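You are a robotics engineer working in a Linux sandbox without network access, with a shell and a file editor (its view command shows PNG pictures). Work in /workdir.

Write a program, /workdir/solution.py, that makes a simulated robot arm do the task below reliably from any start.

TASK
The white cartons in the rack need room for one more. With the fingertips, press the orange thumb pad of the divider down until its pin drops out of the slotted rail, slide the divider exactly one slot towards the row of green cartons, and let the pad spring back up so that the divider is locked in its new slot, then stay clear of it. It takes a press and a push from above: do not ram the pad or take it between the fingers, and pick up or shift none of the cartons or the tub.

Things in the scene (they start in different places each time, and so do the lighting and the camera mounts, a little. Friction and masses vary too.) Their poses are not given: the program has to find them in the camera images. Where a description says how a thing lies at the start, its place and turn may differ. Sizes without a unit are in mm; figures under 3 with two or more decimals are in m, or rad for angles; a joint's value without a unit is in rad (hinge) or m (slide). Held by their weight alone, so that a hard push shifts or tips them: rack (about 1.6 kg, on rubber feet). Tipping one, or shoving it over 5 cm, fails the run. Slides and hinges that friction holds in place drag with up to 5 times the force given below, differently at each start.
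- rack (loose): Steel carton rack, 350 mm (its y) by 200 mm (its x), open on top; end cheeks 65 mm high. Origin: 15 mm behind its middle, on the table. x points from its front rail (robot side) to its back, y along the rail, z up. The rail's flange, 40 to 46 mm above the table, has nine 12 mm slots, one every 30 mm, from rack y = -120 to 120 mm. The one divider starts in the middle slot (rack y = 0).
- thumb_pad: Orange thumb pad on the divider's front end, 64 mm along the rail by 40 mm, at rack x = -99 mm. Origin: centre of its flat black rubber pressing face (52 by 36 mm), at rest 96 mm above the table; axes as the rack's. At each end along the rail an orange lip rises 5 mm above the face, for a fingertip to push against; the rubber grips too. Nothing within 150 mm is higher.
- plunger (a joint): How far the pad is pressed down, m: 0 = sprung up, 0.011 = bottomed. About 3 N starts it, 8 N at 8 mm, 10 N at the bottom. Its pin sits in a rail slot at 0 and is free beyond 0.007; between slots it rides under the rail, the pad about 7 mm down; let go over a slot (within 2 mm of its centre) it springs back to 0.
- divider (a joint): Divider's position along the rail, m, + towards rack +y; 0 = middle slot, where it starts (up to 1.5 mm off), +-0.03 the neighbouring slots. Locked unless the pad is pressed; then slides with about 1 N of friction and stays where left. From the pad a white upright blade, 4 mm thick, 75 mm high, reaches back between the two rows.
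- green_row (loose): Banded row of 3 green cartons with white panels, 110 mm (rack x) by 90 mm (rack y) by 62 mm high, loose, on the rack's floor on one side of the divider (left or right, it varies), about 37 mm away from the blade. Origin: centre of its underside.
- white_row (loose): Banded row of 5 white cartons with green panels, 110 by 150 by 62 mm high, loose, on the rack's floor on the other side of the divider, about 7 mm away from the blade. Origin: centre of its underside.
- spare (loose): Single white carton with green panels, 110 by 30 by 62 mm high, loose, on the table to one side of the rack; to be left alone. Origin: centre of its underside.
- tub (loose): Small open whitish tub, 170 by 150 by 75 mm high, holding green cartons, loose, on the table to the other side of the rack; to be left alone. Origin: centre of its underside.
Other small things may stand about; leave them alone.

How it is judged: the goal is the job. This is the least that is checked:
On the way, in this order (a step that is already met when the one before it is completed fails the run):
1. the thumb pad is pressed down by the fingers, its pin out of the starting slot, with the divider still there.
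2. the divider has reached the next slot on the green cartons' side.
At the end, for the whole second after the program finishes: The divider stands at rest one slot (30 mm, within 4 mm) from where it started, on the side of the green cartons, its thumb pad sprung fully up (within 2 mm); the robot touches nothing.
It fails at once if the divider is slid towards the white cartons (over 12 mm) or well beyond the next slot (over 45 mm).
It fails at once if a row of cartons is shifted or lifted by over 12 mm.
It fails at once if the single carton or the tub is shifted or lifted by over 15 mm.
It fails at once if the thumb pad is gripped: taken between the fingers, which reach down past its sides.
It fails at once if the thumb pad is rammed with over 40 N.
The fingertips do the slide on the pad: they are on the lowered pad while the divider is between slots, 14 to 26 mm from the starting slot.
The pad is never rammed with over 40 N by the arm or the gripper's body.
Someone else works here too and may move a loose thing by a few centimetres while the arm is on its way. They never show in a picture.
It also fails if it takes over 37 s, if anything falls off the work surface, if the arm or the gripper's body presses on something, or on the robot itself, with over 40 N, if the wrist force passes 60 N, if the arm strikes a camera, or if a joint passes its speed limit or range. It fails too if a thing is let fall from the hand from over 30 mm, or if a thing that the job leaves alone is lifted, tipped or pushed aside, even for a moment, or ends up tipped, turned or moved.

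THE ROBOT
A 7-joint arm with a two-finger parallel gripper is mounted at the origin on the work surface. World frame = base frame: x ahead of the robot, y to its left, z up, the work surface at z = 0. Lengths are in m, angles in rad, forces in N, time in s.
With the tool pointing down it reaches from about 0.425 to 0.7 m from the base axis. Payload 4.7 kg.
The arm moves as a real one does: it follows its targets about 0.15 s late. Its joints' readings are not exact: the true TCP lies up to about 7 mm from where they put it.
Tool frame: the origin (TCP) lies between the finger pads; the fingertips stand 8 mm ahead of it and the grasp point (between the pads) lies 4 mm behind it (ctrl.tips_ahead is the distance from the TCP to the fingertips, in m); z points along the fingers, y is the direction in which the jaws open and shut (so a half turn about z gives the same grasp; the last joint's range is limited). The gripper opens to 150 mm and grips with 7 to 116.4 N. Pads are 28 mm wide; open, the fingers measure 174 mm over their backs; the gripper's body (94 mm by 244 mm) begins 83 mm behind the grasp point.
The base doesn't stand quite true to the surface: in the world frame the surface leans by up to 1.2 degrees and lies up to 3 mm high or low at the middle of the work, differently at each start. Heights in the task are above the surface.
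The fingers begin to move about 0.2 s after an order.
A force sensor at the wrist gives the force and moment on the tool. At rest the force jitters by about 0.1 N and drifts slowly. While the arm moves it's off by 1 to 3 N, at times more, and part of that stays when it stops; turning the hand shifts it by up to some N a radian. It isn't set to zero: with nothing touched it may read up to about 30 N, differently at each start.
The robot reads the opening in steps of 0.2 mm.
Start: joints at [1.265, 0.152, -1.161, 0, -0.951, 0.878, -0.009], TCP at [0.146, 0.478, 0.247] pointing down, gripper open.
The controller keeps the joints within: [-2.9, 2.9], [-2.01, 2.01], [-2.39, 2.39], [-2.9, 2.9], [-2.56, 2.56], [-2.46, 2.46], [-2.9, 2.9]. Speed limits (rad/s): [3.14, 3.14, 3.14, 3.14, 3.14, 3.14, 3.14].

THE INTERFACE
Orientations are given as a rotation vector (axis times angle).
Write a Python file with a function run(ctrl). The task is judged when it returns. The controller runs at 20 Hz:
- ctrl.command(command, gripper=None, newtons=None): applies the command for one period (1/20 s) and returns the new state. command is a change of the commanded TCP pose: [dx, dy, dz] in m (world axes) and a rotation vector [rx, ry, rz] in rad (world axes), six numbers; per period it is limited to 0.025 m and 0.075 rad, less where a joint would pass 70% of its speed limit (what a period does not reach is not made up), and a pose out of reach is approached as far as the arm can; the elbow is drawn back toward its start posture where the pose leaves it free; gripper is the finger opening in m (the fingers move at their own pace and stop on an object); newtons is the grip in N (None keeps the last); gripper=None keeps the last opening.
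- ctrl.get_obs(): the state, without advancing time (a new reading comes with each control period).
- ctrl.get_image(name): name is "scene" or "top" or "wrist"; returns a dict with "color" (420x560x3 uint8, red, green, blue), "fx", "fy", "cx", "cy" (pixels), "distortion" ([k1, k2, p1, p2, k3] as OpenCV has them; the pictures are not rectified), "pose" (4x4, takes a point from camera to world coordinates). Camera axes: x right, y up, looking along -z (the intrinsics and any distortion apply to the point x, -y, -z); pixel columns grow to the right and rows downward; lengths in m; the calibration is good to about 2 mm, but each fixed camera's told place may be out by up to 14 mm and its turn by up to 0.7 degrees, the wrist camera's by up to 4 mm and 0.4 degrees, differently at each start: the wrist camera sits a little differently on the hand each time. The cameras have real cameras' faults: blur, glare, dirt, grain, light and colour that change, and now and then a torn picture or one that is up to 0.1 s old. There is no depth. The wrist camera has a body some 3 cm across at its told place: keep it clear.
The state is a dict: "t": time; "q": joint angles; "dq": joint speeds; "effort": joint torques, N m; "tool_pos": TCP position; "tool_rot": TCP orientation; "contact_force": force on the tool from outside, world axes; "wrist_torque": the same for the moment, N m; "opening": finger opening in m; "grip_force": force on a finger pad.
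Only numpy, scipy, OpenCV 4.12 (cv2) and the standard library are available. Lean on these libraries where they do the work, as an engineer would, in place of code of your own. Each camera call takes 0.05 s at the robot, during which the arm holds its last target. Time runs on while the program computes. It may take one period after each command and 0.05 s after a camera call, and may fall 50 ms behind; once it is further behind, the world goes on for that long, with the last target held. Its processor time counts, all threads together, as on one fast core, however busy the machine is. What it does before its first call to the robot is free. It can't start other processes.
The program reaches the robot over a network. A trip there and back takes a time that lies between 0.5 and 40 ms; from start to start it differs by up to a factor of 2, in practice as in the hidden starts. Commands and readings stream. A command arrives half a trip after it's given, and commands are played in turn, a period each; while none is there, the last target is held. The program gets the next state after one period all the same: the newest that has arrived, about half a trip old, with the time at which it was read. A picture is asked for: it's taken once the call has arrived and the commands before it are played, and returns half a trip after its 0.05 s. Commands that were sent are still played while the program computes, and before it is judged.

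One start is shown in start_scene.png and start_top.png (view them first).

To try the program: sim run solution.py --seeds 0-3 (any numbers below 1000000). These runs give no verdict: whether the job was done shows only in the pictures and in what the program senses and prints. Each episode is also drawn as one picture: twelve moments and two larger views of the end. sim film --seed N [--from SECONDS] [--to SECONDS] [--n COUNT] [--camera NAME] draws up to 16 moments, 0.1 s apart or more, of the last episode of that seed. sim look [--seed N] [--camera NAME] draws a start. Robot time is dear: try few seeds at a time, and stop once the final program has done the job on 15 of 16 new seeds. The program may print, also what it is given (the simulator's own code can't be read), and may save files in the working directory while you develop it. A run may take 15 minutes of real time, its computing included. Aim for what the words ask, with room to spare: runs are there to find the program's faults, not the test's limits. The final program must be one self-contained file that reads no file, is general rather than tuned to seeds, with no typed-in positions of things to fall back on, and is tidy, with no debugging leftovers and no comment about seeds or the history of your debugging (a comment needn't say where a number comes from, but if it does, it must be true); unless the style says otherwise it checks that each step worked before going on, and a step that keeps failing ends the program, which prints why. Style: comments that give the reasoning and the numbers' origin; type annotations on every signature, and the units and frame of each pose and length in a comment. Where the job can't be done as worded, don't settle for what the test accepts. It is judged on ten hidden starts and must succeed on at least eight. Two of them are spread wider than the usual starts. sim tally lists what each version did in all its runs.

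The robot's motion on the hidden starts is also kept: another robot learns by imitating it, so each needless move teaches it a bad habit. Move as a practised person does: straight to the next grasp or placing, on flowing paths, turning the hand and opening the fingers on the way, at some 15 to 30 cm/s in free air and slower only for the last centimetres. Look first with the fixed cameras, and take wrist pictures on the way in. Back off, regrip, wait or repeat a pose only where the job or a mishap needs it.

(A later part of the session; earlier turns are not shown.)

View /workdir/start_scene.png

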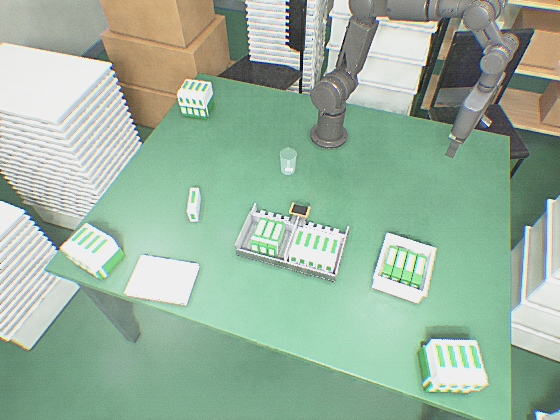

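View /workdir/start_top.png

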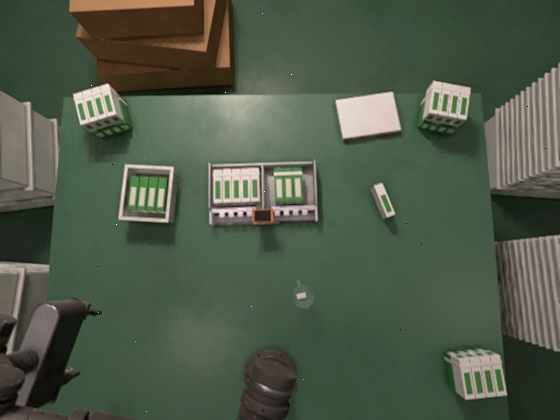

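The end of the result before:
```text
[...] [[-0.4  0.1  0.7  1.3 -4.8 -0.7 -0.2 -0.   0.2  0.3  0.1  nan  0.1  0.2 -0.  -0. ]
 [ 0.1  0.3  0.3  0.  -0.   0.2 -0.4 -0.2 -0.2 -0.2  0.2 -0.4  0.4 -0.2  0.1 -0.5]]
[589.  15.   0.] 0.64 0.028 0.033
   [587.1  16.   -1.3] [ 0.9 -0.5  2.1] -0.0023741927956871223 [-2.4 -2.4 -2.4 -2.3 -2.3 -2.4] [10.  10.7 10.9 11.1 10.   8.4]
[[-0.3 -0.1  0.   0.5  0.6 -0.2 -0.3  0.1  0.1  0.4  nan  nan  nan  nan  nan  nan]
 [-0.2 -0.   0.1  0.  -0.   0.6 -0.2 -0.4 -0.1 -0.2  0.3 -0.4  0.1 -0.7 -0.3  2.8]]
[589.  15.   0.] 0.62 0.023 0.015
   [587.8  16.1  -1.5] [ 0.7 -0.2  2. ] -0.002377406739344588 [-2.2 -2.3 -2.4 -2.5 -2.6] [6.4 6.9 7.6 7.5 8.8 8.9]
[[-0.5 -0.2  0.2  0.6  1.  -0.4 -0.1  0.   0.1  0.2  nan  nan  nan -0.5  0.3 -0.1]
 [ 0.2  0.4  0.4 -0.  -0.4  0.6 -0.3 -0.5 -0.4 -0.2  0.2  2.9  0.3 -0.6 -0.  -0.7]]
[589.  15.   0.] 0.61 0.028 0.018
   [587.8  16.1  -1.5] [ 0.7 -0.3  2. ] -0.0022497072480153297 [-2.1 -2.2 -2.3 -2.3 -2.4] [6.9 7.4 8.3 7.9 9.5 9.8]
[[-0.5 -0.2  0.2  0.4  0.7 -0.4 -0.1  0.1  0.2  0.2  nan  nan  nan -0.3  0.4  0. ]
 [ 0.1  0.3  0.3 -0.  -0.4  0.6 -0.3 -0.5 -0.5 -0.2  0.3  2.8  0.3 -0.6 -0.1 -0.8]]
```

```bash
cd /workdir/dev; cat > mot.py <<'E'


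# ---------------------------------------------------------------- the arm
PERIOD = 0.05  # s
LAG = 0.17  # s from a target to the reading that shows it: the arm's 0.15 s and the network


class JobFailed(Exception):
    """A step kept failing; the message says why."""


class Arm:
    """Steers the TCP by absolute targets in the frame of the robot's own readings.

    The wrist camera's pose comes from the same readings, so their error (up to 7 mm)
    cancels between the hand and whatever that camera has seen.
    """

    def __init__(self, ctrl: Any) -> None:
        self.ctrl = ctrl
        self.state = ctrl.get_obs()
        self.target = np.array(self.state["tool_pos"], float)  # m, world: sum of the commands
        self.turn = Rotation.from_rotvec(self.state["tool_rot"])  # likewise, world
        self.offset = np.zeros(3)  # m, world: by how much the readings end up off the target
        self.times, self.targets = [self.state["t"]], [self.target]
        self.forces = [np.array(self.state["contact_force"])]  # N, world, one per period

    @property
    def time(self) -> float:
        """The robot's clock, s."""
        return self.ctrl.get_obs()["t"]

    @property
    def position(self) -> Array:
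        """The TCP as last read (m, world)."""
        return np.array(self.state["tool_pos"])

    def step(self, target: Array, turn: Rotation | None = None) -> None:
        """One period towards `target` (m, world) and `turn` (world), the fingers shut."""
        turn = self.turn if turn is None else turn
        move, twist = target - self.target, (turn * self.turn.inv()).as_rotvec()
        # Just inside the controller's limits, so that the sum of the commands stays true.
        move *= min(1.0, 0.0245 / max(np.linalg.norm(move), 1e-9))
        twist *= min(1.0, 0.07 / max(np.linalg.norm(twist), 1e-9))
        self.state = self.ctrl.command(np.r_[move, twist], gripper=0.0, newtons=20.0)
        self.target, self.turn = self.target + move, Rotation.from_rotvec(twist) * self.turn
        self.times.append(self.state["t"])
        self.targets.append(self.target)
        self.forces.append(np.array(self.state["contact_force"]))
        due = [np.interp(self.state["t"] - LAG, self.times, axis) for axis in np.transpose(self.targets)]
        self.offset += 0.15 * (self.position - due - self.offset)

    def hold(self, seconds: float) -> None:
        """Keeps the target."""
        for _ in range(round(seconds / PERIOD)):
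            self.step(self.target)

    def force(self, periods: int = 1) -> Array:
        """Median of the last readings of the wrist force (N, world; not zeroed)."""
        return np.median(self.forces[-periods:], axis=0)

    def picture(self, name: str) -> Picture:
        """A picture, ready for sampling."""
        return prepare(self.ctrl.get_image(name), name)


def ease(share: float) -> float:
    """Rises from 0 to 1 with no speed at either end."""
    return 0.5 - 0.5 * np.cos(np.pi * np.clip(share, 0.0, 1.0))


def hand_turn(rack: Rack) -> Rotation:
    """Fingers down, jaws along the rail, and the camera (on the tool's -x side) over the rack."""
    return Rotation.from_euler("yz", [np.pi, rack.angles[2]])


def find_rack(arm: Arm) -> Rack:
    """A first estimate from the fixed cameras, good to 2 or 3 cm."""
    middle, reach = np.array([0.62, 0.0, 0.0]), (0.36, 0.60)
    yaws = np.radians(np.arange(-36, 37, 6))
    best, best_score = None, 0.0
    for name in ("top", "scene") * 3:
        rack, score = search(arm.picture(name), middle, reach, yaws, (1, -1), 0.006)
        print(name, rack, score)
        if score > 0.58:
            return rack
        if best is not None and best.side == rack.side and np.linalg.norm(best.origin - rack.origin) < 0.04:
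            return best
        if score > best_score:
            best, best_score = rack, score
    raise JobFailed("the fixed cameras do not show the rack")


def relocate(picture: Picture, guess: Rack) -> Rack | None:
    """The rack in a wrist picture, even if it has been moved by some 7 cm since `guess`."""
    coarse, score = search(picture, guess.origin, (0.21, 0.27), guess.angles[2] + np.radians([-10, -5, 0, 5, 10]),
                           (guess.side,), 0.005)
    r = refine(picture, coarse) if score > 0.35 else None
    print('look', round(score, 2), (coarse.origin*1e3).round(1), r and ((r.origin*1e3).round(1), np.degrees(r.angles).round(2), divider_travel(picture, r, -.005, .04)))
    return r


HOVER = 0.018
CRUISE, TOUCH_SPEED = 0.28, 0.03


def approach(arm: Arm, rack: Rack) -> Rack:
    above = PAD + UP * (HOVER + arm.ctrl.tips_ahead)
    start, first_turn, goal = arm.target, arm.turn, rack.to_world(above)
    controls = np.array([start, start + 0.4 * (goal - start) * [1, 1, 0], goal + UP * 0.08 - 0.04 * rack.axes[:, 0], goal])
    curve = BPoly(controls[:, None], [0, 1])(np.linspace(0, 1, 200))
    arc = np.r_[0, np.cumsum(np.linalg.norm(np.diff(curve, axis=0), axis=1))]
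    rise, fall = 0.6, 1.3
    duration = (arc[-1] + 0.5 * CRUISE * rise + 0.5 * (CRUISE - TOUCH_SPEED) * fall) / CRUISE
    clock = np.linspace(0, duration, 200)
    speed = CRUISE * ease(clock / rise) - (CRUISE - TOUCH_SPEED) * ease((clock - duration) / fall + 1)
    covered = cumulative_trapezoid(speed, clock, initial=0)
    looks = [duration - before for before in (1.05, 0.55, 0.05)]
    shift = np.zeros((2, 3))
    aim = first_turn
    t0, now = arm.time, 0.0
    while now < duration:
        now = arm.time - t0 + PERIOD
        looking = bool(looks) and now >= looks[0]
        distance = np.interp(now + 0.04 * looking, clock, covered)
        shift[0] += 0.3 * (rack.to_world(above) - arm.offset - goal - shift[0])
        shift[1] += 0.3 * (shift[0] - shift[1])
        aim = Rotation.from_rotvec(0.3 * (hand_turn(rack) * aim.inv()).as_rotvec()) * aim
        turn = Rotation.from_rotvec(ease(now / (duration - 0.9)) * (aim * first_turn.inv()).as_rotvec()) * first_turn
        arm.step(np.array([np.interp(distance, arc, axis) for axis in curve.T]) + shift[1], turn)
        if looking:
            looks.pop(0)
            rack = relocate(arm.picture("wrist"), rack) or rack
    return rack


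def run(ctrl: Any) -> None:
    arm = Arm(ctrl)
    rack = approach(arm, find_rack(arm))
    print('hover', arm.time, arm.offset)
    def look(tag):
        p = arm.picture('wrist'); ctrl.tag(tag); print(tag, end=' '); return relocate(p, rack)
    def glide(d, T):
        s = arm.target; n = round(T / PERIOD)
        for i in range(n): arm.step(s + d * ease((i + 1) / n))
    for i in range(60):
        if i == 4: zero = arm.force(4)
        f = (arm.force() - zero)[2] if i >= 4 else 0
        if f > 13: break
        xy = (rack.to_world(PAD) - arm.offset - arm.target) * [.2, .2, 0] * (f < 2 and i < 12)
        arm.step(arm.target + xy - UP * PERIOD * (0.03 if f < 3 else 0.01))
    arm.hold(.3); look('pressed')
    along = rack.axes[:, 1] * rack.side
    glide(along * 0.03, 1.0); arm.hold(.3); look('slid')
    glide(UP * 0.008, .5); arm.hold(.4); look('half')
    home = arm.target
    for sg in (1, -1):
        for i in range(80):
            arm.step(arm.target + sg * along * 0.0004)
            if -(arm.force() - zero) @ along * sg > 7: break
        arm.hold(.2); look('wall%d' % sg)
    glide(along*0.003, .3)
    glide(UP * 0.06, .8); arm.hold(.2); look('end')
E
cat > wrap.py <<'E'

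_run=run
def run(ctrl):
    import pickle,time
    class Px:
        tips_ahead=ctrl.tips_ahead
        def __init__(s): s.log=[];s.ims=[]
        def get_obs(s): return ctrl.get_obs()
        def command(s,c,**k):
            o=ctrl.command(c,**k); s.log.append((np.array(c),o)); return o
        def get_image(s,n):
            p=ctrl.get_image(n); s.ims.append(dict(p,name=n,obs=ctrl.get_obs(),tag='')); return p
        def tag(s,t): s.ims[-1]['tag']=t
    px=Px()
    try: _run(px)
    finally:
        import glob
        n=len(glob.glob('/workdir/dev/logs/*.pkl')); pickle.dump((px.log,px.ims),open('/workdir/dev/logs/%03d.pkl'%n,'wb')); print('log',n)
E
sed -i 's/^from scipy.ndimage import .*/from scipy.integrate import cumulative_trapezoid\nfrom scipy.interpolate import BPoly\nfrom scipy.ndimage import gaussian_filter1d/' vis.py
mkdir -p logs; cat vis.py mot.py wrap.py > exp.py; cd ..; sim run dev/exp.py --seeds 3
cat > dev/pl.py <<'E'
import pickle,sys,numpy as np
np.set_printoptions(precision=1,suppress=True,linewidth=200,floatmode='fixed')
log,ims=pickle.load(open('/workdir/dev/logs/%03d.pkl'%int(sys.argv[1]),'rb'))
P=log[0][1]['tool_pos'].copy(); a=float(sys.argv[2]);b=float(sys.argv[3]); last=None
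for c,o in log:
    P=P+c[:3]
    if a<=o['t']<=b and last: print('%.2f'%o['t'],P*1e3,o['tool_pos']*1e3,'v%4.0f'%(np.linalg.norm(o['tool_pos']-last['tool_pos'])/max(o['t']-last['t'],1e-3)*1e3),o['contact_force'])
    last=o
E
python3 dev/pl.py 0 0 20
```

```text
seed 3: ran (19.46 s, 0.07 s of it while the program computed)
  peaks (forces smoothed over 0.04 s; joint_speed as a share of its limit): {'wrist_N': 28.85, 'joint_speed': 0.23}
  printed:
    top Rack(origin=array([0.59 , 0.006, 0.   ]), angles=array([0.        , 0.        , 0.10471976]), side=-1) 0.7190109491348267
    look 0.7 [585.  16.   0.] (array([5.858e+02, 1.570e+01, 3.000e-01]), array([-0.43,  0.08,  1.29]), -0.0004972503596836759)
    look 0.66 [5.908e+02 1.570e+01 3.000e-01] (array([588.3,  15.8,  -0.9]), array([ 0.91, -0.19,  1.94]), -0.002097313250366521)
    look 0.63 [588.3  15.8  -0.9] (array([587.9,  16. ,  -1.4]), array([ 0.8 , -0.37,  1.95]), -0.0021914219994228915)
    hover 3.3417 [-0.00313564  0.00218231  0.00453825]
    pressed look 0.64 [587.9  16.   -1.4] (array([587.9,  15.9,  -2.1]), array([ 0.8 , -0.23,  2.02]), -0.0023146018050145363)
    slid look 0.62 [587.9  16.   -1.4] (array([588.,  16.,  -2.]), array([ 0.72, -0.13,  1.99]), 0.01969166351228487)
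    half look 0.62 [587.9  16.   -1.4] (array([588. ,  16. ,  -1.9]), array([ 0.73, -0.13,  1.98]), 0.019681161891284864)
    wall1 look 0.49 [587.9  16.   -1.4] (array([588.1,  16.2,  -1.6]), array([ 0.68, -0.01,  1.95]), None)
    wall-1 look 0.47 [587.9  16.   -1.4] (array([587.9,  16.2,  -1.6]), array([ 0.54, -0.04,  1.85]), 0.03415042919836124)
    end look 0.47 [587.9  16.   -1.4] (array([ 5.875e+02,  1.620e+01, -5.000e-01]), array([ 0.32, -0.65,  1.73]), 0.0344147873432036)
    log 0
seed 3 drawn, picture: /workdir/pics/film_3_3.png
1 run
0.24 [146.9 475.6 242.7] [146.5 476.1 242.7] v   1 [4.3 0.2 0.6]
0.29 [147.7 474.4 242.7] [146.5 476.1 242.7] v   0 [ 4.5 -0.1  0.7]
0.34 [149.3 472.1 242.7] [146.5 476.1 242.7] v   1 [4.6 0.2 0.5]
0.39 [151.8 468.6 242.6] [146.4 476.1 242.7] v   1 [4.5 0.3 0.4]
0.44 [155.4 463.6 242.6] [146.8 476.3 243.4] v  16 [ 4.4  0.6 -1.3]
0.49 [160.0 457.1 242.5] [148.0 476.6 245.9] v  55 [ 4.1 -0.7  1.2]
0.54 [165.5 449.2 242.3] [150.1 475.8 247.9] v  61 [4.7 1.9 2.5]
0.59 [172.0 439.8 242.0] [152.1 471.6 248.2] v  93 [4.0 1.9 0.8]
0.64 [179.2 429.2 241.5] [154.1 465.4 247.7] v 132 [4.8 1.1 0.9]
0.69 [186.9 417.8 240.8] [158.7 457.6 247.4] v 179 [3.4 1.1 0.3]
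0.74 [194.9 406.0 240.0] [166.4 448.2 247.1] v 244 [5.1 0.8 1.1]
0.79 [203.0 394.0 239.1] [174.2 438.1 246.8] v 255 [ 3.9  0.9 -1.1]
0.84 [211.0 382.0 238.1] [181.9 427.3 246.4] v 267 [ 4.6  2.3 -0.9]
0.89 [219.0 370.1 237.1] [189.8 415.9 245.8] v 276 [ 4.6  2.2 -0.2]
0.94 [226.9 358.1 235.9] [197.9 404.2 245.1] v 285 [ 4.3 -0.4  0.2]
0.99 [234.8 346.2 234.7] [206.2 392.4 244.3] v 290 [ 5.2  0.3 -0.1]
1.04 [242.6 334.3 233.5] [214.5 380.4 243.3] v 293 [ 4.5  0.9 -1.1]
1.09 [250.3 322.3 232.2] [222.9 368.2 242.3] v 296 [ 5.9 -0.6 -0.9]
1.14 [258.0 310.4 230.8] [231.4 356.0 241.2] v 299 [ 5.0 -0.0 -0.7]
1.19 [265.7 298.5 229.4] [240.0 343.6 240.0] v 301 [ 5.0 -1.2 -0.4]
1.24 [273.3 286.7 227.9] [248.5 331.2 238.8] v 303 [5.4 0.2 1.9]
1.29 [280.8 274.9 226.4] [257.0 318.6 237.5] v 304 [ 6.2 -1.4  0.1]
1.34 [288.3 263.1 224.8] [264.5 306.8 236.1] v 281 [ 4.9 -0.4  1.8]
1.39 [295.7 251.4 223.1] [272.0 294.9 234.7] v 283 [ 4.4 -0.8  1.6]
1.44 [303.1 239.8 221.4] [279.5 283.2 233.1] v 281 [ 6.3 -0.5  1.1]
1.49 [310.4 228.1 219.6] [286.9 271.4 231.6] v 279 [ 5.4 -0.5 -1.1]
1.54 [317.8 216.6 217.7] [294.3 259.7 229.9] v 278 [ 4.8 -3.0 -1.0]
1.59 [325.2 205.0 215.7] [301.7 248.1 228.2] v 278 [ 4.4 -2.4  1.8]
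1.64 [332.5 193.4 213.6] [309.1 236.3 226.5] v 281 [ 4.2 -0.7  0.6]
1.69 [339.9 181.9 211.4] [316.6 224.5 224.6] v 282 [ 7.0 -0.0  1.7]
1.74 [347.4 170.4 209.1] [323.8 212.7 222.6] v 278 [ 6.6 -2.6  1.5]
1.79 [354.8 159.0 206.7] [330.7 200.8 220.5] v 278 [ 6.1 -2.2  0.8]
1.84 [362.3 147.6 204.2] [337.3 188.9 218.3] v 277 [ 5.9 -3.3 -0.1]
1.89 [369.8 136.2 201.6] [343.7 176.9 216.8] v 274 [ 5.5 -2.1 -2.3]
1.94 [377.5 125.0 198.8] [350.4 165.1 215.5] v 272 [ 5.9 -3.4  1.1]
1.99 [385.1 113.8 195.8] [357.4 153.5 213.3] v 274 [ 4.8 -0.4  0.5]
2.04 [392.9 102.8 192.6] [364.8 142.2 210.7] v 276 [ 3.4 -1.8  0.7]
2.09 [400.6  92.0 189.2] [372.5 131.0 208.1] v 277 [ 4.7 -1.6  1.2]
2.14 [408.2  81.5 185.6] [379.9 119.7 204.8] v 277 [ 4.3 -1.7  1.3]
2.19 [421.4  63.6 179.0] [386.7 108.5 200.8] v 276 [ 4.8 -0.8 -0.7]
2.33 [433.9  48.4 171.7] [405.0  78.8 187.1] v 281 [ 6.4 -1.3 -1.4]
2.38 [440.0  42.7 167.7] [412.7  67.3 183.5] v 286 [ 7.5 -3.3 -1.2]
2.42 [445.9  37.7 163.7] [416.6  60.6 182.0] v 159 [ 4.9 -3.6  4.1]
2.48 [451.5  33.1 159.6] [421.8  53.9 177.5] v 193 [ 5.3 -4.9 -0.4]
2.52 [457.0  29.0 155.6] [428.3  48.1 172.7] v 198 [3.7 2.1 0.1]
2.58 [462.1  25.4 151.6] [435.0  41.5 168.7] v 203 [ 4.4  2.4 -0.1]
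2.62 [466.9  22.1 147.7] [441.5  35.1 164.7] v 200 [ 6.4 -3.3 -1.0]
2.67 [471.3  19.4 144.0] [447.7  30.8 160.7] v 172 [ 5.5 -2.3 -1.3]
2.73 [477.8  15.1 137.5] [453.6  27.5 156.8] v 156 [5.6 0.3 0.1]
2.86 [483.2  12.3 131.4] [470.3  18.9 145.8] v 163 [ 5.8 -3.2 -0.7]
2.91 [485.7  11.3 128.6] [473.8  17.3 142.7] v  99 [ 5.7 -2.2 -2.2]
2.96 [487.8  10.6 126.0] [474.9  16.4 140.9] v  45 [ 4.9 -1.6  1.8]
3.01 [489.5  10.0 123.7] [477.1  15.4 137.5] v  84 [ 3.8 -1.5 -0.0]
3.06 [490.9   9.6 121.7] [480.8  14.3 133.8] v 108 [ 4.6 -1.9 -0.8]
3.11 [492.0   9.3 120.0] [484.4  13.2 131.0] v  93 [ 4.4 -1.3 -0.7]
3.16 [492.9   9.0 118.4] [487.6  12.4 128.7] v  80 [ 4.8 -1.6 -0.3]
3.21 [494.1   8.9 116.1] [490.2  11.9 126.6] v  68 [ 5.2 -1.9  0.0]
3.34 [493.9   8.8 116.1] [493.6  10.9 121.8] v  44 [ 4.8 -2.1 -0.9]
3.39 [493.4   8.9 114.6] [493.8  10.8 120.9] v  21 [ 4.5 -1.8 -0.6]
3.44 [492.9   9.0 113.1] [494.2  10.7 120.7] v   9 [ 4.4 -1.7  0.3]
3.49 [492.5   9.0 111.6] [494.8  10.6 120.7] v  10 [ 4.8 -1.8  0.3]
3.54 [492.0   9.1 110.1] [495.6  10.6 120.7] v  16 [ 4.4 -1.0  0.4]
3.59 [491.5   9.1 108.6] [496.7  10.6 120.8] v  23 [ 5.0 -1.3  1.1]
3.64 [491.0   9.2 107.1] [497.5  10.6 119.8] v  25 [ 5.8 -1.8  1.3]
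3.69 [490.4   9.2 105.6] [496.3  10.6 117.5] v  52 [ 5.6 -1.2  0.3]
3.74 [489.8   9.3 104.1] [494.1  10.6 115.0] v  66 [ 5.1 -1.0  0.9]
3.79 [489.3   9.3 102.6] [492.3  10.6 112.6] v  60 [ 5.2 -1.0  0.3]
3.84 [488.9   9.4 101.1] [490.9  10.5 110.3] v  54 [ 4.6 -1.4  0.2]
3.89 [488.6   9.4  99.6] [490.1  10.5 108.1] v  47 [ 4.9 -1.1  0.2]
3.94 [488.4   9.5  98.1] [489.4  10.5 106.1] v  43 [ 4.8 -1.7  0.4]
3.99 [488.4   9.5  96.6] [488.7  10.9 104.2] v  40 [ 5.3 -1.5  0.1]
4.04 [488.4   9.5  95.1] [488.2  11.1 102.6] v  35 [ 5.2 -1.7  0.1]
4.09 [488.4   9.5  93.6] [487.9  11.0 101.3] v  27 [ 4.4 -1.4  0.8]
4.14 [488.4   9.5  92.1] [488.0  11.1 100.1] v  23 [ 5.1 -1.6  0.2]
4.19 [488.4   9.5  90.6] [488.1  11.0  98.9] v  24 [ 5.3 -1.1 -0.0]
4.24 [488.4   9.5  89.1] [488.1  11.0  98.2] v  14 [ 4.8 -1.3  4.0]
4.29 [488.4   9.5  88.6] [488.1  11.0  97.5] v  14 [ 5.2 -1.5  5.3]
4.34 [488.4   9.5  88.1] [488.1  11.1  96.3] v  25 [ 4.3 -2.0  4.6]
4.39 [488.4   9.5  87.6] [488.1  11.1  95.5] v  16 [ 4.2 -1.8  5.7]
4.44 [488.4   9.5  87.1] [488.1  11.1  94.9] v  11 [ 4.2 -1.6  6.2]
4.49 [488.4   9.5  86.6] [488.1  11.1  94.4] v  10 [ 4.3 -1.4  6.6]
4.54 [488.4   9.5  86.1] [488.1  11.1  94.1] v   7 [ 4.1 -1.3  6.7]
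4.59 [488.4   9.5  85.6] [488.1  11.1  93.7] v   6 [ 4.6 -1.6  7.1]
4.64 [488.4   9.5  85.1] [488.1  11.1  93.4] v   7 [ 4.1 -1.2  7.0]
4.69 [488.4   9.5  84.6] [488.1  11.1  93.1] v   6 [ 4.4 -1.2  7.4]
4.74 [488.4   9.5  84.1] [488.1  11.1  92.8] v   7 [ 4.2 -1.2  7.3]
4.79 [488.4   9.5  83.6] [488.1  11.1  92.5] v   6 [ 4.0 -1.1  7.5]
4.84 [488.4   9.5  83.1] [488.1  11.1  92.1] v   6 [ 3.9 -0.9  7.6]
4.89 [488.4   9.5  82.6] [488.1  11.1  91.8] v   6 [ 4.1 -0.7  7.8]
4.94 [488.4   9.5  82.1] [488.1  11.1  91.5] v   6 [ 3.7 -1.1  7.8]
4.99 [488.4   9.5  81.6] [488.1  11.1  91.2] v   6 [ 3.2 -1.2  8.0]
5.04 [488.4   9.5  81.1] [488.1  11.1  90.9] v   6 [ 3.8 -1.2  8.2]
5.09 [488.4   9.5  80.6] [488.1  11.1  90.5] v   7 [ 3.7 -1.5  8.8]
5.14 [488.4   9.5  80.1] [488.1  11.1  90.0] v  11 [ 3.9 -1.3  8.9]
5.19 [488.4   9.5  79.6] [488.1  11.1  89.5] v  10 [ 3.9 -1.1  9.1]
5.24 [488.4   9.5  79.1] [488.1  11.1  89.0] v   9 [ 3.8 -1.2  9.4]
5.29 [488.4   9.5  78.6] [488.1  11.1  88.6] v   9 [ 3.8 -1.0  9.2]
5.34 [488.4   9.5  78.1] [488.1  11.1  88.1] v   9 [ 3.4 -1.0  9.7]
5.39 [488.4   9.5  77.6] [488.1  11.1  87.7] v   9 [ 3.4 -1.2 10.2]
5.44 [488.4   9.5  77.1] [488.1  11.1  87.4] v   6 [ 2.9 -1.2 13.6]
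5.49 [488.4   9.5  77.1] [488.1  11.1  87.3] v   1 [ 2.3 -1.4 15.3]
5.54 [488.4   9.5  77.1] [488.1  11.1  87.3] v   1 [ 1.8 -1.5 17.3]
5.59 [488.4   9.5  77.1] [488.1  11.1  87.2] v   1 [ 1.3 -1.3 19.0]
5.64 [488.4   9.5  77.1] [488.1  11.1  87.2] v   0 [ 1.3 -1.5 19.5]
5.69 [488.4   9.5  77.1] [488.1  11.1  87.2] v   0 [ 0.9 -1.3 19.7]
5.74 [488.4   9.5  77.1] [488.1  11.1  87.2] v   0 [ 1.1 -1.1 20.1]
5.88 [488.4   9.3  77.1] [488.1  11.1  87.2] v   0 [ 1.0 -1.2 20.2]
5.92 [488.4   8.7  77.1] [488.1  11.1  87.2] v   0 [ 0.7 -1.4 20.3]
5.97 [488.4   7.8  77.0] [488.1  11.1  87.2] v   0 [ 1.0 -1.4 20.4]
6.03 [488.5   6.6  77.0] [488.1  11.1  87.2] v   0 [ 0.8 -1.4 20.6]
6.08 [488.5   5.1  77.0] [488.1  11.1  87.2] v   0 [ 0.7 -1.5 20.7]
6.12 [488.6   3.3  77.0] [488.1  11.1  87.2] v   0 [ 0.6 -1.1 20.6]
6.17 [488.7   1.3  76.9] [488.1  11.1  87.2] v   0 [ 0.6 -1.2 20.8]
6.22 [488.7  -0.9  76.9] [488.1  11.1  87.2] v   0 [ 0.4 -1.1 20.8]
6.28 [488.8  -3.2  76.9] [488.1  11.1  87.2] v   0 [ 0.4 -1.1 20.6]
6.33 [488.9  -5.5  76.9] [488.1  10.8  87.2] v   5 [ 0.0  4.3 20.8]
6.38 [489.0  -7.9  76.8] [488.2   9.5  87.2] v  27 [-0.1  4.4 20.1]
6.42 [489.0 -10.1  76.8] [488.2   7.5  87.2] v  40 [ 0.2  3.3 20.7]
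6.47 [489.1 -12.3  76.8] [488.3   5.2  87.1] v  45 [-0.4  3.1 22.5]
6.53 [489.2 -14.3  76.7] [488.4   2.9  87.1] v  46 [-1.0  3.4 22.9]
6.58 [489.2 -16.1  76.7] [488.5   0.6  87.0] v  46 [-0.6  3.6 24.5]
6.62 [489.3 -17.6  76.7] [488.6  -1.6  87.0] v  44 [-0.4  4.0 25.3]
6.67 [489.3 -18.9  76.7] [488.6  -3.6  87.0] v  42 [-0.7  3.5 25.8]
6.72 [489.4 -19.8  76.7] [488.7  -5.5  86.9] v  38 [-0.4  3.4 26.1]
6.78 [489.4 -20.3  76.6] [488.8  -7.2  86.9] v  33 [-0.5  3.3 27.1]
6.83 [489.4 -20.5  76.6] [488.8  -8.6  86.9] v  27 [-1.2  2.8 26.9]
6.88 [489.4 -20.5  76.6] [488.9  -9.6  86.9] v  21 [-1.2  2.8 27.5]
6.92 [489.4 -20.5  76.6] [488.9 -10.3  86.9] v  14 [-1.0  2.9 27.8]
6.97 [489.4 -20.5  76.6] [488.9 -10.7  86.9] v   8 [-1.1  3.0 27.7]
7.03 [489.4 -20.5  76.6] [488.9 -10.9  86.9] v   4 [-1.3  2.8 27.8]
7.08 [489.4 -20.5  76.6] [488.9 -11.0  86.9] v   2 [-1.2  2.7 28.0]
7.12 [489.4 -20.5  76.6] [488.9 -11.0  86.9] v   1 [-1.3  2.9 27.8]
7.26 [489.4 -20.5  76.8] [488.9 -11.1  86.9] v   0 [-1.2  2.8 27.9]
7.31 [489.4 -20.5  77.4] [488.9 -11.1  86.9] v   0 [-1.3  2.6 27.9]
7.36 [489.4 -20.5  78.3] [488.9 -11.1  86.9] v   0 [-1.4  2.9 27.7]
7.41 [489.4 -20.5  79.4] [488.9 -11.1  86.9] v   0 [-1.2  3.0 27.9]
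7.46 [489.4 -20.5  80.6] [488.9 -11.1  86.9] v   0 [-1.5  2.8 27.9]
7.51 [489.4 -20.5  81.9] [488.9 -11.1  86.9] v   0 [-1.4  2.7 27.8]
7.56 [489.4 -20.5  83.0] [488.9 -11.1  86.9] v   0 [-0.8  2.8 27.6]
7.61 [489.4 -20.5  83.9] [488.9 -11.1  86.9] v   1 [ 0.5  2.8 25.4]
7.66 [489.4 -20.5  84.4] [488.9 -11.1  87.0] v   2 [ 1.6  2.7 21.2]
7.71 [489.4 -20.5  84.6] [489.0 -11.0  87.1] v   2 [ 2.6  2.8 17.7]
7.76 [489.4 -20.5  84.6] [489.0 -11.0  87.2] v   2 [ 3.5  2.7 14.7]
7.81 [489.4 -20.5  84.6] [489.0 -11.0  87.3] v   1 [ 3.8  2.6 12.8]
7.86 [489.4 -20.5  84.6] [489.0 -11.0  87.3] v   0 [ 4.3  2.8 11.9]
7.91 [489.4 -20.5  84.6] [489.0 -11.0  87.3] v   0 [ 4.7  2.7 11.5]
7.96 [489.4 -20.5  84.6] [489.0 -11.1  87.3] v   0 [ 4.7  2.5 11.2]
8.01 [489.4 -20.5  84.6] [489.0 -11.0  87.3] v   0 [ 4.8  2.6 11.1]
8.06 [489.4 -20.5  84.6] [489.0 -11.1  87.3] v   0 [ 5.0  2.7 11.2]
8.11 [489.4 -20.5  84.6] [489.0 -11.0  87.3] v   0 [ 5.0  2.7 11.3]
8.24 [489.4 -20.9  84.6] [489.0 -11.0  87.3] v   0 [ 4.9  2.7 11.0]
8.29 [489.4 -21.3  84.6] [489.0 -11.1  87.3] v   0 [ 4.9  2.7 11.0]
8.34 [489.4 -21.7  84.6] [489.0 -11.1  87.3] v   0 [ 4.9  2.9 11.0]
8.39 [489.5 -22.1  84.6] [489.0 -11.2  87.3] v   3 [ 4.9  2.9 11.3]
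8.44 [489.5 -22.5  84.6] [489.0 -11.6  87.3] v   7 [ 5.2  3.4 11.0]
8.49 [489.5 -22.9  84.6] [489.0 -11.9  87.3] v   7 [ 5.0  3.3 10.6]
8.54 [489.5 -23.3  84.6] [489.0 -12.3  87.3] v   8 [ 5.1  3.2 10.7]
8.59 [489.5 -23.7  84.6] [489.1 -12.7  87.3] v   8 [ 5.3  3.5 10.5]
8.64 [489.5 -24.1  84.6] [489.1 -13.1  87.3] v   8 [ 4.9  3.6 10.6]
8.69 [489.5 -24.5  84.6] [489.1 -13.5  87.3] v   8 [ 5.2  3.7 10.7]
8.74 [489.5 -24.9  84.6] [489.1 -13.9  87.3] v   8 [ 5.2  3.8 10.6]
8.79 [489.6 -25.3  84.6] [489.1 -14.3  87.3] v   8 [ 5.2  3.8 10.7]
8.84 [489.6 -25.7  84.6] [489.1 -14.7  87.3] v   8 [ 4.9  3.7 10.5]
8.89 [489.6 -26.1  84.6] [489.1 -15.1  87.3] v   8 [ 5.4  3.6 10.4]
8.94 [489.6 -26.5  84.6] [489.2 -15.5  87.3] v   8 [ 5.4  3.6 10.6]
8.99 [489.6 -26.9  84.6] [489.2 -15.9  87.3] v   8 [ 5.6  3.6 10.6]
9.04 [489.6 -27.3  84.5] [489.2 -16.3  87.3] v   8 [ 5.1  3.9 10.1]
9.09 [489.6 -27.7  84.5] [489.2 -16.7  87.5] v   9 [ 4.8  3.6 10.1]
9.14 [489.7 -28.1  84.5] [489.2 -17.1  87.5] v   8 [ 4.9  3.3 10.0]
9.19 [489.7 -28.5  84.5] [489.3 -17.5  87.5] v   8 [ 4.8  3.3 10.1]
9.24 [489.7 -28.9  84.5] [489.3 -17.9  87.6] v   8 [ 4.6  3.4 10.1]
9.29 [489.7 -29.3  84.5] [489.3 -18.3  87.6] v   8 [ 4.5  3.3 10.2]
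9.34 [489.7 -29.7  84.5] [489.3 -18.8  87.7] v   8 [4.4 3.4 9.9]
9.39 [489.7 -30.1  84.5] [489.3 -19.2  87.7] v   8 [4.5 3.3 9.7]
9.44 [489.7 -30.5  84.5] [489.3 -19.6  87.7] v   8 [4.6 3.4 9.9]
9.49 [489.8 -30.9  84.5] [489.4 -20.0  87.8] v   8 [ 4.7  3.3 10.0]
9.54 [489.8 -31.3  84.5] [489.4 -20.4  87.8] v   8 [ 4.8  3.3 10.0]
9.59 [489.8 -31.7  84.5] [489.4 -20.8  87.9] v   8 [ 5.0  3.2 10.2]
9.64 [489.8 -32.1  84.5] [489.4 -21.2  87.9] v   8 [5.1 3.7 9.9]
9.69 [489.8 -32.5  84.5] [489.4 -21.6  88.0] v   8 [ 5.3  3.3 10.0]
9.74 [489.8 -32.9  84.5] [489.4 -22.0  88.0] v   8 [5.4 3.2 9.9]
9.79 [489.8 -33.3  84.5] [489.4 -22.4  88.0] v   8 [5.2 3.6 9.9]
9.84 [489.8 -33.7  84.5] [489.5 -22.8  88.1] v   8 [5.4 3.3 9.8]
9.89 [489.9 -34.1  84.5] [489.5 -23.2  88.1] v   8 [5.4 3.2 9.9]
9.94 [489.9 -34.5  84.4] [489.5 -23.6  88.2] v   8 [ 5.4  3.3 10.2]
9.99 [489.9 -34.9  84.4] [489.5 -24.0  88.2] v   8 [5.3 3.4 9.5]
10.04 [489.9 -35.3  84.4] [489.5 -24.4  88.2] v   8 [5.4 3.8 9.8]
10.09 [489.9 -35.7  84.4] [489.5 -24.8  88.3] v   8 [5.4 3.6 9.8]
10.14 [489.9 -36.1  84.4] [489.5 -25.2  88.3] v   8 [5.1 3.6 9.8]
10.19 [489.9 -36.5  84.4] [489.6 -25.6  88.4] v   8 [5.4 3.6 9.7]
10.24 [490.0 -36.9  84.4] [489.6 -26.0  88.4] v   8 [5.8 3.0 9.6]
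10.29 [490.0 -37.3  84.4] [489.6 -26.4  88.4] v   8 [5.6 2.9 9.7]
10.34 [490.0 -37.7  84.4] [489.6 -26.8  88.5] v   8 [5.1 3.1 9.3]
10.39 [490.0 -38.1  84.4] [489.6 -27.2  88.5] v   8 [5.3 3.5 9.3]
10.44 [490.0 -38.5  84.4] [489.6 -27.6  88.6] v   8 [4.8 3.2 9.0]
10.49 [490.0 -38.9  84.4] [489.6 -27.8  88.6] v   4 [4.6 3.5 9.7]
10.54 [490.0 -39.3  84.4] [489.6 -27.9  88.6] v   1 [5.2 4.3 9.8]
10.59 [490.1 -39.7  84.4] [489.7 -28.2  88.7] v   6 [5.0 4.1 9.3]
10.64 [490.1 -40.1  84.4] [489.7 -28.6  88.7] v   8 [4.9 3.7 9.1]
10.69 [490.1 -40.5  84.4] [489.7 -28.9  88.7] v   7 [5.3 4.1 9.3]
10.74 [490.1 -40.9  84.4] [489.7 -29.3  88.7] v   8 [5.5 4.2 9.3]
10.79 [490.1 -41.3  84.4] [489.7 -29.7  88.5] v   9 [5.2 4.3 9.1]
10.84 [490.1 -41.7  84.3] [489.7 -30.1  88.5] v   8 [5.5 4.3 9.1]
10.89 [490.1 -42.1  84.3] [489.8 -30.5  88.5] v   8 [5.4 4.1 9.3]
10.94 [490.1 -42.5  84.3] [489.8 -30.9  88.5] v   8 [5.5 4.0 9.7]
10.99 [490.2 -42.9  84.3] [489.8 -31.3  88.5] v   8 [5.6 4.2 9.5]
11.04 [490.2 -43.3  84.3] [489.8 -31.7  88.5] v   8 [5.4 4.1 9.6]
11.09 [490.2 -43.7  84.3] [489.8 -32.1  88.5] v   8 [5.5 4.2 9.3]
11.14 [490.2 -44.1  84.3] [489.8 -32.5  88.4] v   8 [5.8 4.1 9.2]
11.19 [490.2 -44.5  84.3] [489.9 -32.9  88.4] v   8 [5.7 4.6 9.7]
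11.24 [490.2 -44.9  84.3] [489.9 -33.3  88.4] v   8 [5.4 4.2 9.6]
11.29 [490.2 -45.3  84.3] [489.9 -33.7  88.4] v   8 [5.3 4.2 9.3]
11.34 [490.3 -45.7  84.3] [489.9 -34.1  88.4] v   8 [5.5 4.1 9.4]
11.39 [490.3 -46.1  84.3] [489.9 -34.5  88.4] v   8 [5.5 4.0 9.5]
11.44 [490.3 -46.5  84.3] [489.9 -34.9  88.4] v   8 [5.3 4.3 9.1]
11.49 [490.3 -46.9  84.3] [490.0 -35.3  88.4] v   8 [5.2 4.0 9.3]
11.54 [490.3 -47.3  84.3] [490.0 -35.7  88.4] v   8 [5.3 4.1 9.4]
11.59 [490.3 -47.7  84.3] [490.0 -36.2  88.4] v   8 [5.3 4.2 9.2]
11.64 [490.3 -48.1  84.3] [490.0 -36.6  88.4] v   8 [5.5 4.2 9.3]
11.69 [490.4 -48.5  84.3] [490.0 -37.0  88.4] v   8 [5.5 4.4 9.3]
11.74 [490.4 -48.9  84.2] [490.0 -37.4  88.4] v   8 [5.5 4.5 9.2]
11.79 [490.4 -49.3  84.2] [490.1 -37.8  88.4] v   8 [5.3 4.1 9.4]
11.84 [490.4 -49.7  84.2] [490.1 -38.2  88.4] v   8 [5.4 4.4 9.0]
11.89 [490.4 -50.1  84.2] [490.1 -38.6  88.3] v   8 [5.8 4.3 9.2]
11.94 [490.4 -50.5  84.2] [490.1 -39.0  88.3] v   8 [5.6 4.6 9.4]
11.99 [490.4 -50.9  84.2] [490.1 -39.4  88.3] v   8 [5.8 4.4 9.2]
12.04 [490.4 -51.3  84.2] [490.1 -39.8  88.3] v   8 [5.5 4.3 9.3]
12.09 [490.5 -51.7  84.2] [490.2 -40.2  88.3] v   8 [5.8 4.2 9.4]
12.14 [490.5 -52.1  84.2] [490.2 -40.6  88.3] v   8 [5.8 4.3 9.5]
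12.19 [490.5 -52.5  84.2] [490.2 -41.0  88.3] v   8 [5.8 4.2 9.6]
12.24 [490.5 -52.5  84.2] [490.2 -41.4  88.3] v   8 [5.7 4.2 9.6]
12.29 [490.5 -52.5  84.2] [490.2 -41.8  88.3] v   8 [5.8 4.3 9.5]
12.34 [490.5 -52.5  84.2] [490.2 -42.1  88.3] v   7 [5.6 3.7 9.5]
12.39 [490.5 -52.5  84.2] [490.2 -42.3  88.3] v   3 [5.7 4.2 9.6]
12.53 [490.5 -52.1  84.2] [490.2 -42.4  88.3] v   1 [5.5 4.1 9.5]
12.57 [490.5 -51.7  84.2] [490.2 -42.4  88.3] v   0 [5.7 4.1 9.7]
12.62 [490.4 -51.3  84.2] [490.2 -42.4  88.3] v   0 [5.5 3.7 9.5]
12.68 [490.4 -50.9  84.2] [490.2 -42.4  88.3] v   0 [5.8 4.1 9.4]
12.72 [490.4 -50.5  84.2] [490.2 -42.4  88.3] v   0 [5.7 4.0 9.5]
12.78 [490.4 -50.1  84.2] [490.2 -42.4  88.3] v   0 [5.8 4.1 9.5]
12.82 [490.4 -49.7  84.2] [490.2 -42.4  88.3] v   0 [5.7 4.1 9.6]
12.88 [490.4 -49.3  84.2] [490.2 -42.4  88.3] v   0 [5.5 4.2 9.5]
12.93 [490.4 -48.9  84.2] [490.2 -42.4  88.3] v   0 [5.6 4.1 9.3]
12.97 [490.4 -48.5  84.3] [490.2 -42.3  88.3] v   1 [5.6 3.0 9.4]
13.03 [490.3 -48.1  84.3] [490.2 -42.3  88.3] v   1 [5.5 1.8 9.5]
13.07 [490.3 -47.7  84.3] [490.2 -42.2  88.3] v   2 [5.0 0.2 9.2]
13.12 [490.3 -47.3  84.3] [490.2 -42.1  88.3] v   1 [ 4.7 -1.1  9.5]
13.18 [490.3 -46.9  84.3] [490.2 -42.0  88.3] v   1 [ 5.1 -2.2  9.4]
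13.22 [490.3 -46.5  84.3] [490.2 -42.0  88.3] v   0 [ 4.7 -2.4  9.6]
13.28 [490.3 -46.1  84.3] [490.2 -42.1  88.3] v   1 [ 4.4 -2.3  9.4]
13.32 [490.3 -45.7  84.3] [490.2 -42.0  88.3] v   1 [ 4.6 -2.2  9.4]
13.38 [490.2 -45.3  84.3] [490.2 -42.1  88.3] v   0 [ 4.9 -2.1  9.6]
13.43 [490.2 -44.9  84.3] [490.2 -42.1  88.3] v   0 [ 4.6 -2.0  9.4]
13.47 [490.2 -44.5  84.3] [490.2 -42.0  88.3] v   1 [ 4.6 -2.6  9.4]
13.53 [490.2 -44.1  84.3] [490.2 -42.1  88.3] v   1 [ 5.0 -2.1  9.2]
13.57 [490.2 -43.7  84.3] [490.2 -42.0  88.3] v   0 [ 4.6 -2.0  9.2]
13.62 [490.2 -43.3  84.3] [490.2 -42.0  88.3] v   0 [ 4.9 -2.4  9.3]
13.68 [490.2 -42.9  84.3] [490.2 -42.1  88.3] v   0 [ 5.0 -2.1  9.1]
13.72 [490.1 -42.5  84.3] [490.2 -42.0  88.3] v   0 [ 4.7 -2.1  9.3]
13.78 [490.1 -42.1  84.3] [490.2 -42.1  88.3] v   0 [ 4.8 -2.3  9.4]
13.82 [490.1 -41.7  84.3] [490.2 -42.1  88.3] v   0 [ 4.9 -2.4  9.4]
13.88 [490.1 -41.3  84.4] [490.2 -42.0  88.3] v   0 [ 4.8 -2.3  9.1]
13.93 [490.1 -40.9  84.4] [490.2 -42.0  88.3] v   1 [ 4.9 -3.3  9.1]
13.97 [490.1 -40.5  84.4] [490.2 -42.0  88.3] v   0 [ 4.6 -3.3  9.2]
14.03 [490.1 -40.1  84.4] [490.2 -42.0  88.3] v   0 [ 4.6 -3.6  9.5]
14.07 [490.1 -39.7  84.4] [490.2 -42.0  88.3] v   0 [ 4.4 -3.4  9.4]
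14.12 [490.0 -39.3  84.4] [490.2 -42.0  88.3] v   0 [ 4.7 -3.3  9.4]
14.18 [490.0 -38.9  84.4] [490.2 -42.0  88.3] v   0 [ 4.9 -3.5  9.4]
14.22 [490.0 -38.5  84.4] [490.2 -41.9  88.3] v   0 [ 4.9 -3.6  9.5]
14.28 [490.0 -38.1  84.4] [490.2 -41.9  88.3] v   0 [ 4.8 -3.3  9.3]
14.32 [490.0 -37.7  84.4] [490.2 -41.9  88.3] v   0 [ 4.7 -3.4  9.3]
14.38 [490.0 -37.3  84.4] [490.2 -41.9  88.3] v   0 [ 4.8 -3.3  9.4]
14.43 [490.0 -36.9  84.4] [490.3 -41.8  88.3] v   2 [ 4.9 -5.2  9.4]
14.47 [489.9 -36.5  84.4] [490.3 -41.7  88.3] v   2 [ 4.6 -6.6  9.4]
14.53 [489.9 -36.1  84.4] [490.2 -41.4  88.3] v   6 [ 4.5 -5.8  9.1]
14.57 [489.9 -35.7  84.4] [490.2 -41.1  88.3] v   7 [ 4.0 -6.1  9.5]
14.62 [489.9 -35.3  84.4] [490.2 -40.7  88.3] v   7 [ 4.0 -6.3  9.3]
14.68 [489.9 -34.9  84.4] [490.2 -40.3  88.3] v   8 [ 3.7 -6.3  9.3]
14.72 [489.9 -34.5  84.4] [490.2 -39.9  88.3] v   8 [ 3.6 -6.0  9.5]
14.78 [489.9 -34.1  84.5] [490.2 -39.5  88.3] v   8 [ 4.0 -6.1  9.4]
14.82 [489.8 -33.7  84.5] [490.2 -39.1  88.3] v   8 [ 3.9 -6.2  9.5]
14.88 [489.8 -33.3  84.5] [490.1 -38.7  88.3] v   8 [ 4.0 -6.3  9.4]
14.93 [489.8 -32.9  84.5] [490.1 -38.3  88.3] v   8 [ 3.8 -6.5  9.4]
14.97 [489.8 -32.5  84.5] [490.1 -37.9  88.3] v   8 [ 3.8 -6.2  9.5]
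15.03 [489.8 -32.1  84.5] [490.1 -37.5  88.3] v   8 [ 3.7 -6.5  9.1]
15.07 [489.8 -31.7  84.5] [490.1 -37.1  88.3] v   8 [ 3.9 -6.9  9.4]
15.12 [489.8 -31.3  84.5] [490.1 -36.7  88.3] v   8 [ 4.2 -6.8  9.5]
15.18 [489.8 -30.9  84.5] [490.1 -36.3  88.3] v   8 [ 4.3 -6.5  9.8]
15.22 [489.7 -30.5  84.5] [490.0 -35.9  88.3] v   8 [ 4.0 -6.5  9.8]
15.28 [489.7 -30.1  84.5] [490.0 -35.5  88.3] v   8 [ 3.9 -6.4  9.7]
15.32 [489.7 -29.7  84.5] [490.0 -35.1  88.3] v   8 [ 4.0 -6.3  9.8]
15.38 [489.7 -29.3  84.5] [490.0 -34.7  88.3] v   8 [ 4.5 -6.2  9.8]
15.43 [489.7 -28.9  84.5] [490.0 -34.3  88.3] v   8 [ 4.4 -6.3  9.7]
15.47 [489.7 -28.5  84.5] [490.0 -33.9  88.3] v   8 [ 4.1 -6.5  9.5]
15.53 [489.7 -28.1  84.5] [490.0 -33.5  88.3] v   8 [ 4.3 -6.5  9.5]
15.57 [489.6 -27.7  84.5] [489.9 -33.1  88.3] v   8 [ 4.0 -6.7  9.2]
15.62 [489.6 -27.3  84.5] [489.9 -32.7  88.2] v   8 [ 4.1 -6.4  9.9]
15.68 [489.6 -26.9  84.6] [489.9 -32.3  88.2] v   8 [ 4.0 -6.3  9.7]
15.72 [489.6 -26.5  84.6] [489.9 -31.9  88.2] v   8 [ 3.9 -6.6  9.6]
15.78 [489.6 -26.1  84.6] [489.9 -31.5  88.2] v   8 [ 3.9 -6.3  9.6]
15.82 [489.6 -25.7  84.6] [489.9 -31.1  88.2] v   8 [ 3.7 -6.8  9.8]
15.88 [489.6 -25.3  84.6] [489.9 -30.7  88.2] v   8 [ 3.4 -6.7  9.6]
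15.93 [489.5 -24.9  84.6] [489.9 -30.3  88.2] v   8 [ 3.3 -6.7  9.8]
15.97 [489.5 -24.5  84.6] [489.9 -29.9  88.2] v   8 [ 3.4 -6.9  9.4]
16.02 [489.5 -24.1  84.6] [489.9 -29.5  88.4] v   9 [ 2.1 -7.0  9.5]
16.07 [489.5 -23.7  84.6] [489.9 -29.1  88.5] v   8 [ 2.0 -6.5  8.8]
16.12 [489.5 -23.3  84.6] [489.8 -28.7  88.5] v   8 [ 2.1 -6.8  9.3]
16.18 [489.5 -22.9  84.6] [489.8 -28.3  88.5] v   8 [ 2.1 -6.9  9.3]
16.23 [489.5 -22.5  84.6] [489.8 -27.9  88.6] v   8 [ 1.7 -6.7  9.7]
16.27 [489.5 -22.1  84.6] [489.8 -27.5  88.6] v   8 [ 1.5 -6.6  9.6]
16.32 [489.4 -21.7  84.6] [489.8 -27.1  88.6] v   8 [ 1.1 -6.6  9.5]
16.38 [489.4 -21.3  84.6] [489.8 -26.7  88.6] v   8 [ 1.1 -6.9  9.7]
16.43 [489.4 -20.9  84.6] [489.8 -26.3  88.6] v   8 [ 0.5 -6.9  9.4]
16.48 [489.4 -20.5  84.6] [489.8 -25.9  88.7] v   8 [ 0.7 -6.6  9.7]
16.52 [489.4 -20.5  84.6] [489.8 -25.5  88.7] v   8 [ 0.5 -6.8  9.3]
16.57 [489.4 -20.5  84.6] [489.7 -25.1  88.7] v   8 [ 0.7 -6.6  9.1]
16.62 [489.4 -20.5  84.6] [489.7 -24.7  88.8] v   7 [ 0.8 -6.3  9.4]
16.68 [489.4 -20.5  84.6] [489.7 -24.6  88.8] v   3 [ 0.6 -6.5  9.2]
16.81 [489.4 -20.7  84.6] [489.7 -24.4  88.8] v   1 [ 0.6 -6.5  9.2]
16.86 [489.4 -21.3  84.6] [489.7 -24.4  88.8] v   0 [ 0.5 -6.5  9.1]
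16.91 [489.4 -22.0  84.6] [489.7 -24.4  88.8] v   0 [ 0.9 -6.3  9.1]
16.96 [489.5 -22.8  84.6] [489.7 -24.4  88.8] v   0 [ 0.7 -6.5  9.3]
17.01 [489.5 -23.3  84.6] [489.7 -24.4  88.8] v   0 [ 0.5 -6.5  9.5]
17.06 [489.5 -23.5  84.6] [489.7 -24.4  88.8] v   0 [ 0.8 -6.4  9.2]
17.11 [489.5 -23.5  85.2] [489.7 -24.4  88.8] v   0 [ 1.1 -6.0  9.3]
17.16 [489.5 -23.5  86.9] [489.7 -24.5  88.8] v   1 [ 1.0 -4.9  9.2]
17.21 [489.5 -23.5  89.7] [489.7 -24.5  88.8] v   0 [ 1.3 -4.7  9.2]
17.26 [489.5 -23.5  93.4] [489.7 -24.5  88.9] v   2 [ 2.4 -4.6  9.0]
17.31 [489.5 -23.5  97.9] [489.6 -24.5  89.4] v  10 [ 4.8 -4.5  8.3]
17.36 [489.5 -23.5 103.1] [489.6 -24.5  90.4] v  21 [ 4.6 -5.0  7.4]
17.41 [489.5 -23.5 108.7] [489.6 -24.5  92.6] v  43 [ 5.0 -4.4  1.0]
17.46 [489.5 -23.5 114.6] [489.1 -21.4  95.0] v  79 [ 5.3 -4.2 -2.2]
17.51 [489.5 -23.5 120.5] [487.7 -19.6  99.4] v  97 [ 4.8 -4.3 -2.9]
17.56 [489.5 -23.5 126.1] [486.7 -17.8 105.7] v 134 [ 3.8 -4.4 -0.0]
17.61 [489.5 -23.5 131.3] [486.6 -16.2 112.6] v 141 [ 3.9 -3.1  0.6]
17.66 [489.5 -23.5 135.8] [487.2 -14.8 119.2] v 137 [5.4 1.3 0.3]
17.71 [489.5 -23.5 139.5] [488.1 -15.9 125.6] v 131 [ 6.4 -0.2  1.4]
17.76 [489.5 -23.5 142.3] [488.7 -17.3 131.4] v 120 [ 6.1 -2.2  0.9]
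17.81 [489.5 -23.5 144.0] [489.0 -18.2 136.5] v 103 [ 4.8 -1.5  1.2]
17.86 [489.5 -23.5 144.6] [489.2 -18.8 140.7] v  85 [ 4.4 -0.5  0.8]
17.91 [489.5 -23.5 144.6] [489.3 -19.3 143.9] v  66 [ 4.3 -1.4  0.5]
17.96 [489.5 -23.5 144.6] [489.4 -19.9 146.1] v  45 [ 4.8 -1.7  1.2]
18.01 [489.5 -23.5 144.6] [489.3 -20.5 147.3] v  26 [ 5.1 -1.8  0.7]
18.06 [489.5 -23.5 144.6] [489.1 -20.9 147.7] v  12 [ 4.7 -1.8  0.2]
```

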